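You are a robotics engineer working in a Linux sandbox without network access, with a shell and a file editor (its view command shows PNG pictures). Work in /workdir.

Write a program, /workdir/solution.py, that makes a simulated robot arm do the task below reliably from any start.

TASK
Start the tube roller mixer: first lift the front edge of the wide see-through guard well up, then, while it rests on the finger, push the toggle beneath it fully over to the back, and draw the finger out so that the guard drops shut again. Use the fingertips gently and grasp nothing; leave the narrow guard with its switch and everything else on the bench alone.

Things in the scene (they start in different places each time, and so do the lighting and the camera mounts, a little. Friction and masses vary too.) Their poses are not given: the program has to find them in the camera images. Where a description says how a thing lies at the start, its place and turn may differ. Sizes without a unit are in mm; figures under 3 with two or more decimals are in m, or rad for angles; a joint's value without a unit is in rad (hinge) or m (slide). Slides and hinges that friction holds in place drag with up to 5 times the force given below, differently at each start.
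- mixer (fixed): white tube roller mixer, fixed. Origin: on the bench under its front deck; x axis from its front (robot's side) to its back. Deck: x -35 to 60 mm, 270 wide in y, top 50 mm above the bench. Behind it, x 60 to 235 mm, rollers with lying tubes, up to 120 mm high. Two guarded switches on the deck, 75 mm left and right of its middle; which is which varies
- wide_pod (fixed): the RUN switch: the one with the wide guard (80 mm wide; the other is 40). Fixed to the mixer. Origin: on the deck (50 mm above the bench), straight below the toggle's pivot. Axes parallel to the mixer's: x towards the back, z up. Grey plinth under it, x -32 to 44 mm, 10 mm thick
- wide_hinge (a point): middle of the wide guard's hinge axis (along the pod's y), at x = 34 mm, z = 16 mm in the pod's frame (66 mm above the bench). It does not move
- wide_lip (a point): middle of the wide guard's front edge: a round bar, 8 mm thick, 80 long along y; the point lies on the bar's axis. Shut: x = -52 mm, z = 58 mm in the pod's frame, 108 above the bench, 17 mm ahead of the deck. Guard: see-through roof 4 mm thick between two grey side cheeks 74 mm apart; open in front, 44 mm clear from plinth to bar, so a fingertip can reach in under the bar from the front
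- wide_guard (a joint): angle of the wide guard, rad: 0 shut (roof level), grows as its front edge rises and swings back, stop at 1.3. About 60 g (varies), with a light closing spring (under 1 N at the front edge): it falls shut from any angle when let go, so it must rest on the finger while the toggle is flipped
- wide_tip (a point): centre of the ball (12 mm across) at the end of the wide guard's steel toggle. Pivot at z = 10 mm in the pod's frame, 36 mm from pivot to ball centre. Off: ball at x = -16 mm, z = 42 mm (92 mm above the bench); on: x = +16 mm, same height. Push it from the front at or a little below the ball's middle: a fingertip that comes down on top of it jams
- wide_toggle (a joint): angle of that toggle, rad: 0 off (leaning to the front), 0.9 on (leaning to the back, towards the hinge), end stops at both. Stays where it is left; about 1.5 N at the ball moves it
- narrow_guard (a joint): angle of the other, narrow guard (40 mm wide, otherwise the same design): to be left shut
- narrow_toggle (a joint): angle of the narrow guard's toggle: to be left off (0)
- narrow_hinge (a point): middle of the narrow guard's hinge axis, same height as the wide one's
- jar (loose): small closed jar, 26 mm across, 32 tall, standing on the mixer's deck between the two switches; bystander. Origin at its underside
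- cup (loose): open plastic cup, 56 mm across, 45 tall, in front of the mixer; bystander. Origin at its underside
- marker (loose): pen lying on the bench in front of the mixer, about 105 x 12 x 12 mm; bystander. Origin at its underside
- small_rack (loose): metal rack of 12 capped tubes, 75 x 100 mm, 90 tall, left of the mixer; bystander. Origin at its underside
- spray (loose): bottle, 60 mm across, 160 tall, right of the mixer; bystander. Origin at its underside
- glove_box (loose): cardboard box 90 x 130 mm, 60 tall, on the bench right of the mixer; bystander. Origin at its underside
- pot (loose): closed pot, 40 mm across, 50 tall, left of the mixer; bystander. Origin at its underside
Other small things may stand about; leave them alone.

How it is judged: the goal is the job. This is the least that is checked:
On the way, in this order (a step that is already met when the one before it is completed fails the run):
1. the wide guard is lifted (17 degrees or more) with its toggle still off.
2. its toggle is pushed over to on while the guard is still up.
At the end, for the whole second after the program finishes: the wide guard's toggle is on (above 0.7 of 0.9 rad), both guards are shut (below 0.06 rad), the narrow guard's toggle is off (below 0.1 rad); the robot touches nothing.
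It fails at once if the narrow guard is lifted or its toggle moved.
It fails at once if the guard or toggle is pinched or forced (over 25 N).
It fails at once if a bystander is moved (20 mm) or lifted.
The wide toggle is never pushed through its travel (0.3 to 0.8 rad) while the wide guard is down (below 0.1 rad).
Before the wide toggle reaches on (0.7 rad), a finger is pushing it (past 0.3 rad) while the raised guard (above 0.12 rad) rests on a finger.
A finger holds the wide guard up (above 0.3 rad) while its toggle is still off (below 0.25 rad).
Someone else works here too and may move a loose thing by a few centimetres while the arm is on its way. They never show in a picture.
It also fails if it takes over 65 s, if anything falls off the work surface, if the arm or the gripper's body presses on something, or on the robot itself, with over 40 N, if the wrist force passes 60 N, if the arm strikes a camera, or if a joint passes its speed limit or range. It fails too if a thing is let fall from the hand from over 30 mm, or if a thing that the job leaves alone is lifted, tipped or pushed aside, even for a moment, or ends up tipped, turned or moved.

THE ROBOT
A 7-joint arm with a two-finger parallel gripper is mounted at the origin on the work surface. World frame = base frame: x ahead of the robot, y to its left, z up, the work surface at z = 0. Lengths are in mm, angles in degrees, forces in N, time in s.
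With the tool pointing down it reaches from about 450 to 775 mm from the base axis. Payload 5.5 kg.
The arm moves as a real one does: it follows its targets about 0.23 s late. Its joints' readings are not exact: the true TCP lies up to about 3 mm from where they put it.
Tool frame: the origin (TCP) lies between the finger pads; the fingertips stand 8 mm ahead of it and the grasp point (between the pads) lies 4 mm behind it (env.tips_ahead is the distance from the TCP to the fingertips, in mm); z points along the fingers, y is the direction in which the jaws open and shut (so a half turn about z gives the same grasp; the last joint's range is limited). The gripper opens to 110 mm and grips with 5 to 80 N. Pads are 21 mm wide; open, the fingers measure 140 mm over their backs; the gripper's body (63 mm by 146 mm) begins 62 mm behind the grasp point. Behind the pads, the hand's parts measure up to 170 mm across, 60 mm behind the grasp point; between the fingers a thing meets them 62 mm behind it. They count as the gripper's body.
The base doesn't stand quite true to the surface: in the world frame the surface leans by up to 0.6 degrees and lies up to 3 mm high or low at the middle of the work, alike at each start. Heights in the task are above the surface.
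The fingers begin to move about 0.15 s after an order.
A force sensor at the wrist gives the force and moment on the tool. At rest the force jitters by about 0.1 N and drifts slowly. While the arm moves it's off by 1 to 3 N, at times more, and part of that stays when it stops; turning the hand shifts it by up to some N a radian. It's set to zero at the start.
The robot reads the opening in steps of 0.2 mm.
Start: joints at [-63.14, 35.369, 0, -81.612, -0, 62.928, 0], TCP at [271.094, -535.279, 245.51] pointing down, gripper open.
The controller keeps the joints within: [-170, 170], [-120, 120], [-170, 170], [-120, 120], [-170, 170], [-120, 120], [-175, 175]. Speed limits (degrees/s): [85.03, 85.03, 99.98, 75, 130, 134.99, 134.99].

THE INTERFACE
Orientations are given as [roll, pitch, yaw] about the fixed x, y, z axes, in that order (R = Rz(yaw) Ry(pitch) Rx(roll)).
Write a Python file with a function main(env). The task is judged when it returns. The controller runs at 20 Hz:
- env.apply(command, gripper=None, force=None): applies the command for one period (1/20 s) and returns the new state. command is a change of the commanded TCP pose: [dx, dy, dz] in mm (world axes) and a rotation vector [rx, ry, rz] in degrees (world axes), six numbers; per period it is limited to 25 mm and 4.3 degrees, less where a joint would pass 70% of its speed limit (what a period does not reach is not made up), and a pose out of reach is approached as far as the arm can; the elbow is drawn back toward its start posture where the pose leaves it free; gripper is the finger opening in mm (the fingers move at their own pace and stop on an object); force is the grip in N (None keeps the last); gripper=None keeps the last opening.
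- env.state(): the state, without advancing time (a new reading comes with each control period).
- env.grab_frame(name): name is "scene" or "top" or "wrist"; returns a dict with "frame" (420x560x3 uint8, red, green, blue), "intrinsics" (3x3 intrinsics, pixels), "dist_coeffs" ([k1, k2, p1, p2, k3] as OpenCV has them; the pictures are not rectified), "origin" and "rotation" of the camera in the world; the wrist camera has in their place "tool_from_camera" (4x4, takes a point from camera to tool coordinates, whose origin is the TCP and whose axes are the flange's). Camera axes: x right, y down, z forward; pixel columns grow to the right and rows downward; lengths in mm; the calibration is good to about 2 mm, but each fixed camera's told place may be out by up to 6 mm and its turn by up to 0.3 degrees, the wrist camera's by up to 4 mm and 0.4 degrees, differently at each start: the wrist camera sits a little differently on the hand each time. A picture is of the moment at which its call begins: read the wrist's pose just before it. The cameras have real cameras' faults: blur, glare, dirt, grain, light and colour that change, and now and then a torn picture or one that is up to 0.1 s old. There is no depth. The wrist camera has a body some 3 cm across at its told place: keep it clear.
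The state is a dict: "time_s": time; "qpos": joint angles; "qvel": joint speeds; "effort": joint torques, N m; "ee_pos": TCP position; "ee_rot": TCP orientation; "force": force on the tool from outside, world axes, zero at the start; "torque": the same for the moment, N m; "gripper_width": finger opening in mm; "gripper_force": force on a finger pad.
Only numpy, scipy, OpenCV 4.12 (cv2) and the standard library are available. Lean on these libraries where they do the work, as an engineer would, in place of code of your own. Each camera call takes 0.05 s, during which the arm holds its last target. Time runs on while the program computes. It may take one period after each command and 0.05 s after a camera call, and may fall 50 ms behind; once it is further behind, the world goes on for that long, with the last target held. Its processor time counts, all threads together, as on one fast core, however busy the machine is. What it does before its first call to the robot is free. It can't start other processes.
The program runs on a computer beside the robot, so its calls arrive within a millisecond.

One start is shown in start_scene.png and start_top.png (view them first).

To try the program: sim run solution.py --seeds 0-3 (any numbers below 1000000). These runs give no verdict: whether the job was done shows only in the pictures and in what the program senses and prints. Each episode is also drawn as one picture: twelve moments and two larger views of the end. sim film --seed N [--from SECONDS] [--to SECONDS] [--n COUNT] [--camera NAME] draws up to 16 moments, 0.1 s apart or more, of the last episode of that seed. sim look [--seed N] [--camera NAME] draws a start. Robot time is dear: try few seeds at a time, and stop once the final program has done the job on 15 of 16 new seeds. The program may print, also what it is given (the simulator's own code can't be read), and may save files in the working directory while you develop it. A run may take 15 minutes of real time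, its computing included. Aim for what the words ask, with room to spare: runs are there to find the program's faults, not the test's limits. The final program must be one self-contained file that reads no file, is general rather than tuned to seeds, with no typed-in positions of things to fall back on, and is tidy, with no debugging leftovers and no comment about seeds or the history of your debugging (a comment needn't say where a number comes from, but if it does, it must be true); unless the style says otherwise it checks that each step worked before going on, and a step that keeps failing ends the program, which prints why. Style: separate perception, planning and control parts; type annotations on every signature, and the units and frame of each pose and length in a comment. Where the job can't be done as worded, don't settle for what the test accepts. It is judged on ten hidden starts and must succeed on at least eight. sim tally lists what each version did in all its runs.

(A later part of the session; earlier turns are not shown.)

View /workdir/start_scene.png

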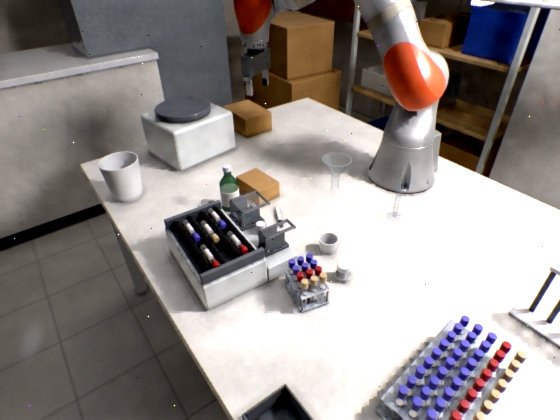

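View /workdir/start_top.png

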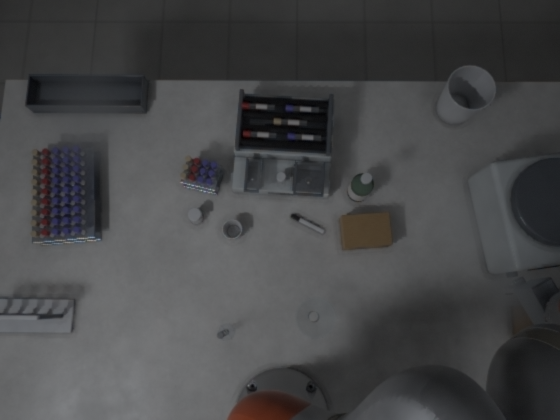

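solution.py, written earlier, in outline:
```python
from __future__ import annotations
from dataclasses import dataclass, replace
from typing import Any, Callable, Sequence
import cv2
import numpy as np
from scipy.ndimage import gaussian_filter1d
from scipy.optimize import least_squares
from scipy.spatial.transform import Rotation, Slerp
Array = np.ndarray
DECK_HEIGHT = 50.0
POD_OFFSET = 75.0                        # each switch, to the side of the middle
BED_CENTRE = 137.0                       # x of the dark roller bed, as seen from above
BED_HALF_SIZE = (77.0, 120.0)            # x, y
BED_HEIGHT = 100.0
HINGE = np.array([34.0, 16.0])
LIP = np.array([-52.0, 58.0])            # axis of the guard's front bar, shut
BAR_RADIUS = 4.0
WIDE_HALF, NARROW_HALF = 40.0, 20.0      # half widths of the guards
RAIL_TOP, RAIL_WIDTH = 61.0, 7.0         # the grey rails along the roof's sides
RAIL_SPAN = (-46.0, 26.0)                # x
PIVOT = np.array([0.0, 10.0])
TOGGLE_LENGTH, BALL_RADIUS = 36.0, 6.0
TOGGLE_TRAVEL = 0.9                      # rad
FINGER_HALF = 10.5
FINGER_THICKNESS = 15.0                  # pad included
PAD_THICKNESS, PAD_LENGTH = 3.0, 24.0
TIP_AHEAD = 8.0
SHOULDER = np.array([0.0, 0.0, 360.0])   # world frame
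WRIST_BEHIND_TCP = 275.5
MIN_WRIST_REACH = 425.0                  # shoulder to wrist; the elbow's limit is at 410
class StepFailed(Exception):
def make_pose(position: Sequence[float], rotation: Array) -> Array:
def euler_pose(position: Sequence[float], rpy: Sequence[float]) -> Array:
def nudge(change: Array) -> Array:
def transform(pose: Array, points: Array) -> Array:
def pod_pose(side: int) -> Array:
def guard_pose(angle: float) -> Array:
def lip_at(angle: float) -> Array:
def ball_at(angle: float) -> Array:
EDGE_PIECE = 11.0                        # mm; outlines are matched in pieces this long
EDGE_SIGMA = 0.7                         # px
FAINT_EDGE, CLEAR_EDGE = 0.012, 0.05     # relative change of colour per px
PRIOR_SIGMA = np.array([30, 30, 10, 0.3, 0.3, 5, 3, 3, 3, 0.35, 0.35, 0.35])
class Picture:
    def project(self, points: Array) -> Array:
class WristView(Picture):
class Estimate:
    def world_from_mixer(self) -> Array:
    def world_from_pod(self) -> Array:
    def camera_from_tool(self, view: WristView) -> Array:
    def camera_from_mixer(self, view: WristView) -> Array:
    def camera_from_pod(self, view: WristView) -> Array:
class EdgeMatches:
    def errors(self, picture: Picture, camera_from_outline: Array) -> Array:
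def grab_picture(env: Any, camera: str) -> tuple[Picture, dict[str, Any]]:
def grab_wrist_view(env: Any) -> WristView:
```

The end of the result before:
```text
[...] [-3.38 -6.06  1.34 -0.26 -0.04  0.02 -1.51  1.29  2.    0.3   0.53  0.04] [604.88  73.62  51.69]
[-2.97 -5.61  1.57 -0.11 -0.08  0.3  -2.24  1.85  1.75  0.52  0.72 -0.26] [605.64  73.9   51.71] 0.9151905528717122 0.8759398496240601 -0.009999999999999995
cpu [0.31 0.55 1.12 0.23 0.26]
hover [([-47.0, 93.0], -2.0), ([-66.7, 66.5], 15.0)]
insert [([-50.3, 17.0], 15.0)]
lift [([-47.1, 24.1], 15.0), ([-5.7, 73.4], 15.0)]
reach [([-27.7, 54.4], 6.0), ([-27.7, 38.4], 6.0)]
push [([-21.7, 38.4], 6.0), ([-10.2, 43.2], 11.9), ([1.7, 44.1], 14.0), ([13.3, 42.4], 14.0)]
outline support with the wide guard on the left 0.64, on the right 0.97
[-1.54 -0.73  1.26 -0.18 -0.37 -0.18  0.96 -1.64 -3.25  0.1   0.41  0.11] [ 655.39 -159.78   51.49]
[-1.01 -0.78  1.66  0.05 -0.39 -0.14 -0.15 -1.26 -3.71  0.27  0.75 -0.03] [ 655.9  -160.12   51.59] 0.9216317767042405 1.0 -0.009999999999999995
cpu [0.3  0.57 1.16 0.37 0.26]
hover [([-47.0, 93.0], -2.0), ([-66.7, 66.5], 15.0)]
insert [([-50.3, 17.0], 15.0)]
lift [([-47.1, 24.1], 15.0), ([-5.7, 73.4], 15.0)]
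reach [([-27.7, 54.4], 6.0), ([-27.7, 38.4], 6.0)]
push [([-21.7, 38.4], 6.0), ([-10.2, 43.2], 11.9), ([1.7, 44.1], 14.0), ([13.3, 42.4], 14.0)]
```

```bash
cd /workdir; cat > dev/show.py <<'E'
import sys,pickle; sys.path.insert(0,'.'); sys.path.insert(0,'dev')
from solution import *
np.set_printoptions(precision=1,suppress=True,linewidth=160)
d=pickle.load(open(f'data/run_{sys.argv[1]}.pkl','rb'))
e=Estimate(*[n for n in d['notes'] if n[1]=='est'][-1][2]); inv=np.linalg.inv(e.world_from_pod())
N=[n for n in d['notes'] if n[1]!='est']; f0=None; k=0; name=''
for i,(st,cmd) in enumerate(d['log']):
    while k<len(N) and st['time_s']>N[k][0]: name=N[k][1]; k+=1
    if not name or name=='out': continue
    if f0 is None: f0=st['force']
    P=inv@euler_pose(st['ee_pos'],st['ee_rot'])
    if i%(1 if name in('stop',) else 3)==0: print(f"{st['time_s']:.2f} {name:8s}",transform(P,np.array([-10.5,0,8])),'lag',inv[:3,:3]@(cmd-st['ee_pos']),'F',inv[:3,:3]@(st['force']-f0),'q46',st['qpos'][[3,5]])
I=[cv2.convertScaleAbs(f['frame'][...,::-1],alpha=120/f['frame'].mean()) for n,s,f in d['frames'] if n=='wrist'][::3]
while len(I)%4: I.append(I[0]*0)
cv2.imwrite('pics/va.png',np.vstack([np.hstack(I[i:i+4]) for i in range(0,len(I),4)]))
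E
cat solution.py dev/rec.py > dev/t.py; sim run dev/t.py --seeds 10 | tee dev/out; python3 dev/show.py $(grep key dev/out | awk '{print $2}')
```

View /workdir/pics/va.png

```text
seed 10: ran (30.27 s, 0.72 s of it while the program computed)
  peaks (forces smoothed over 0.04 s; joint_speed as a share of its limit): {'wrist_N': 12.96, 'joint_speed': 0.46}
  printed:
    outline support with the wide guard on the left 0.46, on the right 0.95
    [-1.99 -0.67  1.1  -0.26 -0.27 -0.09  1.01 -1.99 -3.09 -0.04  0.39  0.11]
    [-1.43 -0.99  1.5  -0.   -0.27 -0.17 -0.22 -1.5  -3.63  0.16  0.79  0.01]
    [-1.69 -1.18  1.4   0.14 -0.25 -0.32 -0.65 -1.81 -3.53  0.05  0.96  0.02] 0.8297101449275361 0.9285714285714286 [110.432, 0.448, 0.448, 0.448]
    guard 0.6600000000000001
    guard 0.4100000000000001
    False
    guard 0.7700000000000001
    guard 6.938893903907228e-18
    key 320218
seed 10 drawn, picture: /workdir/pics/film_26_10.png
1 run
11.24 insert   [-66.3   0.3  66.8] lag [-0.2 -0.3 -0.9] F [0. 0. 0.] q46 [-100.6   25.9]
11.39 insert   [-66.1   0.2  65.7] lag [ 1.9 -0.2 -6.6] F [-0.3  0.1  0.4] q46 [-100.5   25.8]
11.54 insert   [-64.9   0.1  61.3] lag [ 2.9 -0.1 -9. ] F [-0.1  0.7  0.1] q46 [-100.3   25.5]
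11.69 insert   [-62.9   0.   55.2] lag [ 3.2 -0.  -9.8] F [-0.4 -0.2 -0.1] q46 [-100.   25.]
11.84 insert   [-60.8  -0.   48.7] lag [  3.3   0.  -10.1] F [-0.3  0.2  0.1] q46 [-99.6  24.5]
11.99 insert   [-58.5   0.   41.9] lag [  3.3  -0.  -10.1] F [ 0.2 -0.2 -0.2] q46 [-99.2  23.9]
12.14 insert   [-56.3  -0.   35.1] lag [  3.3   0.  -10.1] F [ 0.6 -0.1 -0. ] q46 [-98.8  23.4]
12.29 insert   [-54.   -0.   28.3] lag [  3.3   0.  -10.1] F [-0.  -0.8 -0.3] q46 [-98.4  22.9]
12.44 lift     [-51.9   0.   22. ] lag [ 2.8 -0.  -2.4] F [-0.1 -0.3 -0.6] q46 [-98.   22.5]
12.59 lift     [-50.2   0.   20.3] lag [ 2.7 -0.   3. ] F [-0.2 -0.  -0.4] q46 [-97.6  22.5]
12.74 lift     [-48.3  -0.   22.3] lag [2.6 0.  4.8] F [-0.   0.1 -0.1] q46 [-97.3  22.9]
12.89 lift     [-46.7   0.   25.4] lag [ 2.7 -0.   5.4] F [-0.8  0.1  0.2] q46 [-97.   23.4]
13.04 lift     [-44.8   0.   29.1] lag [ 2.8 -0.   5.4] F [-0.7  0.1 -0.8] q46 [-96.7  23.9]
13.19 lift     [-43.   -0.   32.7] lag [3.  0.  5.4] F [-0.5  0.3 -0.3] q46 [-96.4  24.5]
13.34 lift     [-41.   -0.   36.3] lag [3.2 0.  5.3] F [-0.2  0.  -0.7] q46 [-96.   25.1]
13.49 lift     [-38.8  -0.   39.9] lag [3.4 0.  5.1] F [-0.1  0.2 -0.3] q46 [-95.6  25.7]
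13.64 lift     [-36.6   0.   43.3] lag [ 3.6 -0.   5. ] F [-0.2 -0.2 -0.2] q46 [-95.2  26.2]
13.79 lift     [-34.2  -0.   46.7] lag [3.8 0.  4.9] F [-0.5 -0.2 -0.7] q46 [-94.7  26.8]
13.94 lift     [-31.7   0.   50. ] lag [ 3.9 -0.   4.8] F [-0.5  0.2 -0.5] q46 [-94.2  27.4]
14.09 lift     [-29.    0.   53.2] lag [ 4.1 -0.   4.6] F [-0.3 -0.1 -0.4] q46 [-93.7  28. ]
14.24 lift     [-26.3  -0.   56.3] lag [4.3 0.  4.4] F [-0.  -0.2 -0.8] q46 [-93.2  28.6]
14.39 lift     [-23.4  -0.   59.3] lag [4.5 0.  4.2] F [-0.9  0.1 -0.5] q46 [-92.6  29.2]
14.54 lift     [-20.4   0.   62.1] lag [ 4.7 -0.   4.1] F [-0.7 -0.1 -0.5] q46 [-92.   29.8]
14.69 lift     [-17.3   0.   64.8] lag [ 4.8 -0.   3.9] F [-0.4  0.4 -0.7] q46 [-91.4  30.4]
14.84 lift     [-14.    0.1  67.5] lag [ 4.9 -0.1  3.7] F [-0.3  0.4 -0.9] q46 [-90.7  31. ]
14.99 lift     [-10.7  -0.   69.9] lag [5.1 0.  3.5] F [-0.4  0.1 -0.8] q46 [-90.   31.5]
15.14 lift     [-7.7 -0.  72. ] lag [2.  0.  1.4] F [ 0.3 -0.4 -0.5] q46 [-89.4  32.1]
15.29 lift     [-6.3 -0.  73. ] lag [0.7 0.  0.4] F [-0.4  0.2 -0.7] q46 [-89.1  32.3]
15.44 lift     [-5.9 -0.  73.3] lag [0.2 0.  0.1] F [-0.4  0.2 -0.5] q46 [-89.   32.4]
15.59 lift     [-5.7 -0.  73.4] lag [ 0.1 -0.   0. ] F [-0.3 -0.1 -0.6] q46 [-89.   32.4]
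15.74 lift     [-5.7 -0.  73.4] lag [ 0.1 -0.   0. ] F [-0.3 -0.  -0.6] q46 [-89.   32.4]
16.09 reach    [-6.1 -0.  73.1] lag [-2.8  0.  -2.3] F [-0.4 -0.1  0.3] q46 [-88.9  32.6]
16.24 reach    [-8.1 -0.  71.3] lag [-4.1  0.  -3.4] F [-0.  -0.1  0.5] q46 [-88.6  33.5]
16.39 reach    [-11.    0.   68.8] lag [-4.6 -0.  -3.8] F [-0.5  0.2  0.2] q46 [-88.   34.9]
16.54 reach    [-14.2  -0.   65.9] lag [-4.7  0.  -3.8] F [-0.6  0.2  0.7] q46 [-87.4  36.4]
16.69 reach    [-17.6   0.   63. ] lag [-4.7 -0.  -3.8] F [-0.6  0.   1.1] q46 [-86.7  38. ]
16.84 reach    [-21.    0.   60.2] lag [-4.8 -0.  -3.9] F [-0.9  0.2  0.5] q46 [-86.1  39.5]
16.99 reach    [-24.3   0.   57.2] lag [-3.2 -0.  -4.6] F [-0.5 -0.4  0.4] q46 [-85.4  41.1]
17.14 reach    [-26.5   0.   53.9] lag [-1.1 -0.  -5.6] F [-1.3 -0.1  1.2] q46 [-85.   41.9]
17.29 reach    [-27.3  -0.   50.1] lag [-0.3  0.  -6. ] F [-1.6  0.2  0.8] q46 [-84.8  42. ]
17.44 reach    [-27.6   0.   46. ] lag [-0.  -0.  -6.2] F [-1.  -0.3  0.9] q46 [-84.8  41.7]
17.59 reach    [-27.7   0.   41.9] lag [ 0.  -0.  -3.5] F [-1.3 -0.2  0.3] q46 [-84.8  41.4]
17.74 reach    [-27.7   0.   39.5] lag [ 0.1 -0.  -1.1] F [-1.2 -0.3  0.8] q46 [-84.8  41.2]
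17.89 reach    [-27.8   0.   38.7] lag [ 0.1 -0.  -0.3] F [-1.1 -0.2  0.6] q46 [-84.8  41.1]
18.04 reach    [-27.8  -0.   38.5] lag [ 0.1  0.  -0.1] F [-1.2 -0.2  0.8] q46 [-84.8  41.1]
18.43 push     [-27.7  -0.   38.4] lag [1.3 0.  0. ] F [-2.  -0.1  1.4] q46 [-84.8  41.1]
18.57 push     [-26.9   0.   38.4] lag [ 2.2 -0.  -0. ] F [-1.7 -0.2  0.6] q46 [-84.7  41.2]
18.73 push     [-25.5   0.   38.4] lag [ 2.6 -0.  -0. ] F [-1.4  0.1  0.5] q46 [-84.4  41.3]
18.88 push     [-23.7  -0.   38.5] lag [2.6 0.  0.2] F [-1.2  0.2  0.6] q46 [-84.   41.5]
19.02 push     [-22.   -0.   38.6] lag [2.5 0.  0.9] F [-1.2  0.1  0.4] q46 [-83.9  41.3]
19.18 push     [-20.3   0.   39.4] lag [ 2.5 -0.   1. ] F [-1.6 -0.1  0.5] q46 [-84.2  40.5]
19.32 push     [-19.   -0.   39.9] lag [2.9 0.  1.2] F [-6.4  0.1 -1.1] q46 [-84.7  39.5]
19.48 push     [-17.3   0.1  40.7] lag [ 3.1 -0.1  1.1] F [-7.5 -0.1  2.6] q46 [-85.2  38.3]
19.62 push     [-15.5  -0.   41.4] lag [3.2 0.  0.9] F [-8.7 -0.2  4.2] q46 [-85.8  37.1]
19.77 push     [-13.6  -0.   42.2] lag [3.1 0.  0.7] F [-8.8 -0.   5.8] q46 [-86.3  35.9]
19.93 push     [-11.7  -0.   42.8] lag [3.  0.  0.5] F [-8.2 -0.6  5.4] q46 [-86.8  34.6]
20.07 push     [-9.8  0.  43.3] lag [ 3.  -0.   0.3] F [-7.8 -0.3  4.7] q46 [-87.4  33.4]
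20.23 push     [-8.  -0.  43.6] lag [3.  0.  0.3] F [-7.7 -0.3  5. ] q46 [-87.8  32.3]
20.38 push     [-6.1 -0.  43.9] lag [3.  0.  0.3] F [-7.  -0.3  4.6] q46 [-88.   31.6]
20.52 push     [-4.2 -0.  44.1] lag [3.  0.  0.1] F [-6.6 -0.2  5.4] q46 [-87.8  31.5]
20.68 push     [-2.4 -0.  44.2] lag [ 2.9  0.  -0. ] F [-6.3 -0.1  5.2] q46 [-87.5  31.5]
20.82 push     [-0.6 -0.  44.2] lag [ 2.9  0.  -0.2] F [-5.9 -0.3  5.3] q46 [-87.2  31.7]
20.98 creep    [ 1.2 -0.  44.1] lag [ 2.   0.  -0.1] F [-5.6 -0.3  4.1] q46 [-86.8  31.8]
21.12 creep    [ 2.3  0.  44. ] lag [ 1.3 -0.  -0.1] F [-5.9 -0.1  4.4] q46 [-86.6  32. ]
21.27 creep    [ 3.1 -0.  43.9] lag [ 1.   0.  -0.1] F [-5.8 -0.2  4.6] q46 [-86.4  32. ]
21.43 creep    [ 3.6  0.  43.8] lag [ 1.  -0.  -0.1] F [-5.7 -0.1  4.1] q46 [-86.3  32.1]
21.57 creep    [ 4.   0.1 43.7] lag [ 0.9 -0.1 -0.1] F [-5.5 -0.   4.3] q46 [-86.2  32.1]
21.73 creep    [ 4.5 -0.  43.7] lag [ 0.9  0.  -0.1] F [-5.4 -0.1  4.2] q46 [-86.1  32.1]
21.88 creep    [ 4.9 -0.  43.6] lag [ 0.9  0.  -0.1] F [-5.4 -0.   4.6] q46 [-86.   32.2]
22.02 creep    [ 5.4  0.  43.5] lag [ 0.9 -0.  -0.2] F [-5.3 -0.1  4.6] q46 [-86.   32.2]
22.18 creep    [ 5.8 -0.  43.5] lag [ 0.8  0.  -0.2] F [-5.1 -0.1  4.8] q46 [-85.9  32.3]
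22.32 creep    [ 6.3  0.  43.4] lag [ 0.8 -0.  -0.2] F [-5.2 -0.1  5.1] q46 [-85.8  32.3]
22.48 creep    [ 6.8  0.  43.3] lag [ 0.8 -0.  -0.2] F [-5.1 -0.   5.1] q46 [-85.7  32.3]
22.62 creep    [ 7.2  0.  43.1] lag [ 0.8 -0.  -0.2] F [-5.1  0.1  5.3] q46 [-85.6  32.4]
22.77 creep    [ 7.6 -0.  43. ] lag [ 0.8  0.  -0.2] F [-4.8  0.2  5.1] q46 [-85.5  32.4]
22.93 creep    [ 8.  -0.  42.9] lag [ 0.8  0.  -0.2] F [-4.9  0.1  5.2] q46 [-85.4  32.4]
23.07 creep    [ 8.5  0.  42.8] lag [ 0.8 -0.  -0.2] F [-4.8  0.2  5.7] q46 [-85.3  32.5]
23.23 creep    [ 8.9 -0.  42.7] lag [ 0.8  0.  -0.3] F [-4.8  0.2  5.7] q46 [-85.2  32.5]
23.38 creep    [ 9.4 -0.  42.6] lag [ 0.8  0.  -0.2] F [-4.9  0.2  5.3] q46 [-85.2  32.5]
23.52 creep    [ 9.8  0.  42.5] lag [ 0.8 -0.  -0.1] F [-5.   0.2  5. ] q46 [-85.1  32.6]
23.68 creep    [10.2  0.  42.4] lag [ 0.8 -0.  -0. ] F [-4.8  0.2  4.5] q46 [-85.   32.6]
23.82 creep    [10.5  0.  42.4] lag [ 0.9 -0.  -0. ] F [-6.9  0.2  5.2] q46 [-84.9  32.7]
23.98 creep    [10.8  0.  42.3] lag [ 1.1 -0.   0.1] F [-9.6  0.4  6.6] q46 [-84.8  32.8]
24.07 stop     [10.9  0.  42.3] lag [-0.1 -0.   0.1] F [-10.9   0.2   7.7] q46 [-84.8  32.8]
24.12 stop     [10.8  0.  42.3] lag [-0.1 -0.   0. ] F [-9.9  0.3  7.2] q46 [-84.8  32.8]
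24.18 stop     [10.8  0.  42.3] lag [ 0. -0.  0.] F [-8.8  0.2  6.6] q46 [-84.8  32.8]
24.43 withdraw [10.5  0.  42.3] lag [-2.4 -0.   0.2] F [-5.5  0.1  4.9] q46 [-84.8  32.8]
24.57 withdraw [ 8.8  0.  42.3] lag [-4.9 -0.   0.4] F [-0.3  0.2 -0.3] q46 [-84.5  33.7]
24.73 withdraw [ 5.3  0.  42.3] lag [-5.7 -0.   0.5] F [ 0.2 -0.2 -0.3] q46 [-83.9  35.4]
24.88 withdraw [ 1.4  0.  42.3] lag [-6.  -0.   0.2] F [ 0.4 -0.1 -0.2] q46 [-83.6  36.9]
25.02 withdraw [-2.8 -0.1 42.3] lag [-6.1  0.1  0.1] F [-0.2  0.  -0.3] q46 [-83.9  37.3]
25.18 withdraw [-6.9 -0.  42.3] lag [-6.1  0.   0. ] F [-0.5 -0.1 -0.7] q46 [-84.6  37.1]
25.32 withdraw [-11.   -0.   42.3] lag [-6.1  0.  -0. ] F [ 0.1 -0.4 -0.5] q46 [-85.4  36.8]
25.48 withdraw [-15.2   0.   42.3] lag [-6.1 -0.  -0. ] F [-0.2 -0.4  0.1] q46 [-86.3  36.4]
25.62 withdraw [-19.3   0.   42.3] lag [-6.1 -0.   0. ] F [ 0.2 -0.2 -0.4] q46 [-87.1  35.9]
25.77 withdraw [-23.5   0.   42.3] lag [-6.1 -0.  -0. ] F [-0.3 -0.2 -0.2] q46 [-87.9  35.5]
25.93 withdraw [-27.6  -0.   42.3] lag [-6.1  0.  -0. ] F [-0.2 -0.4 -0.3] q46 [-88.8  35.1]
26.07 withdraw [-31.7   0.   42.3] lag [-6.1 -0.   0. ] F [0.1 0.6 0.2] q46 [-89.6  34.6]
26.23 withdraw [-35.9   0.   42.3] lag [-6.1 -0.   0. ] F [-0.3  0.1 -0.6] q46 [-90.4  34.2]
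26.38 withdraw [-40.   -0.   42.3] lag [-6.1  0.   0. ] F [ 0.2 -0.1 -0.4] q46 [-91.2  33.8]
26.52 withdraw [-44.1   0.   42.3] lag [-6.1 -0.   0. ] F [ 0.1 -0.1 -0.1] q46 [-92.   33.4]
26.68 withdraw [-48.3  -0.   42.3] lag [-6.1  0.   0. ] F [ 0.2  0.  -0.1] q46 [-92.8  33. ]
26.82 withdraw [-52.4  -0.   42.3] lag [-6.1  0.  -0. ] F [-0.1 -0.2 -0.1] q46 [-93.6  32.6]
26.98 withdraw [-56.5   0.   42.3] lag [-6.1 -0.  -0. ] F [-0.3 -0.3 -0.1] q46 [-94.4  32.2]
```

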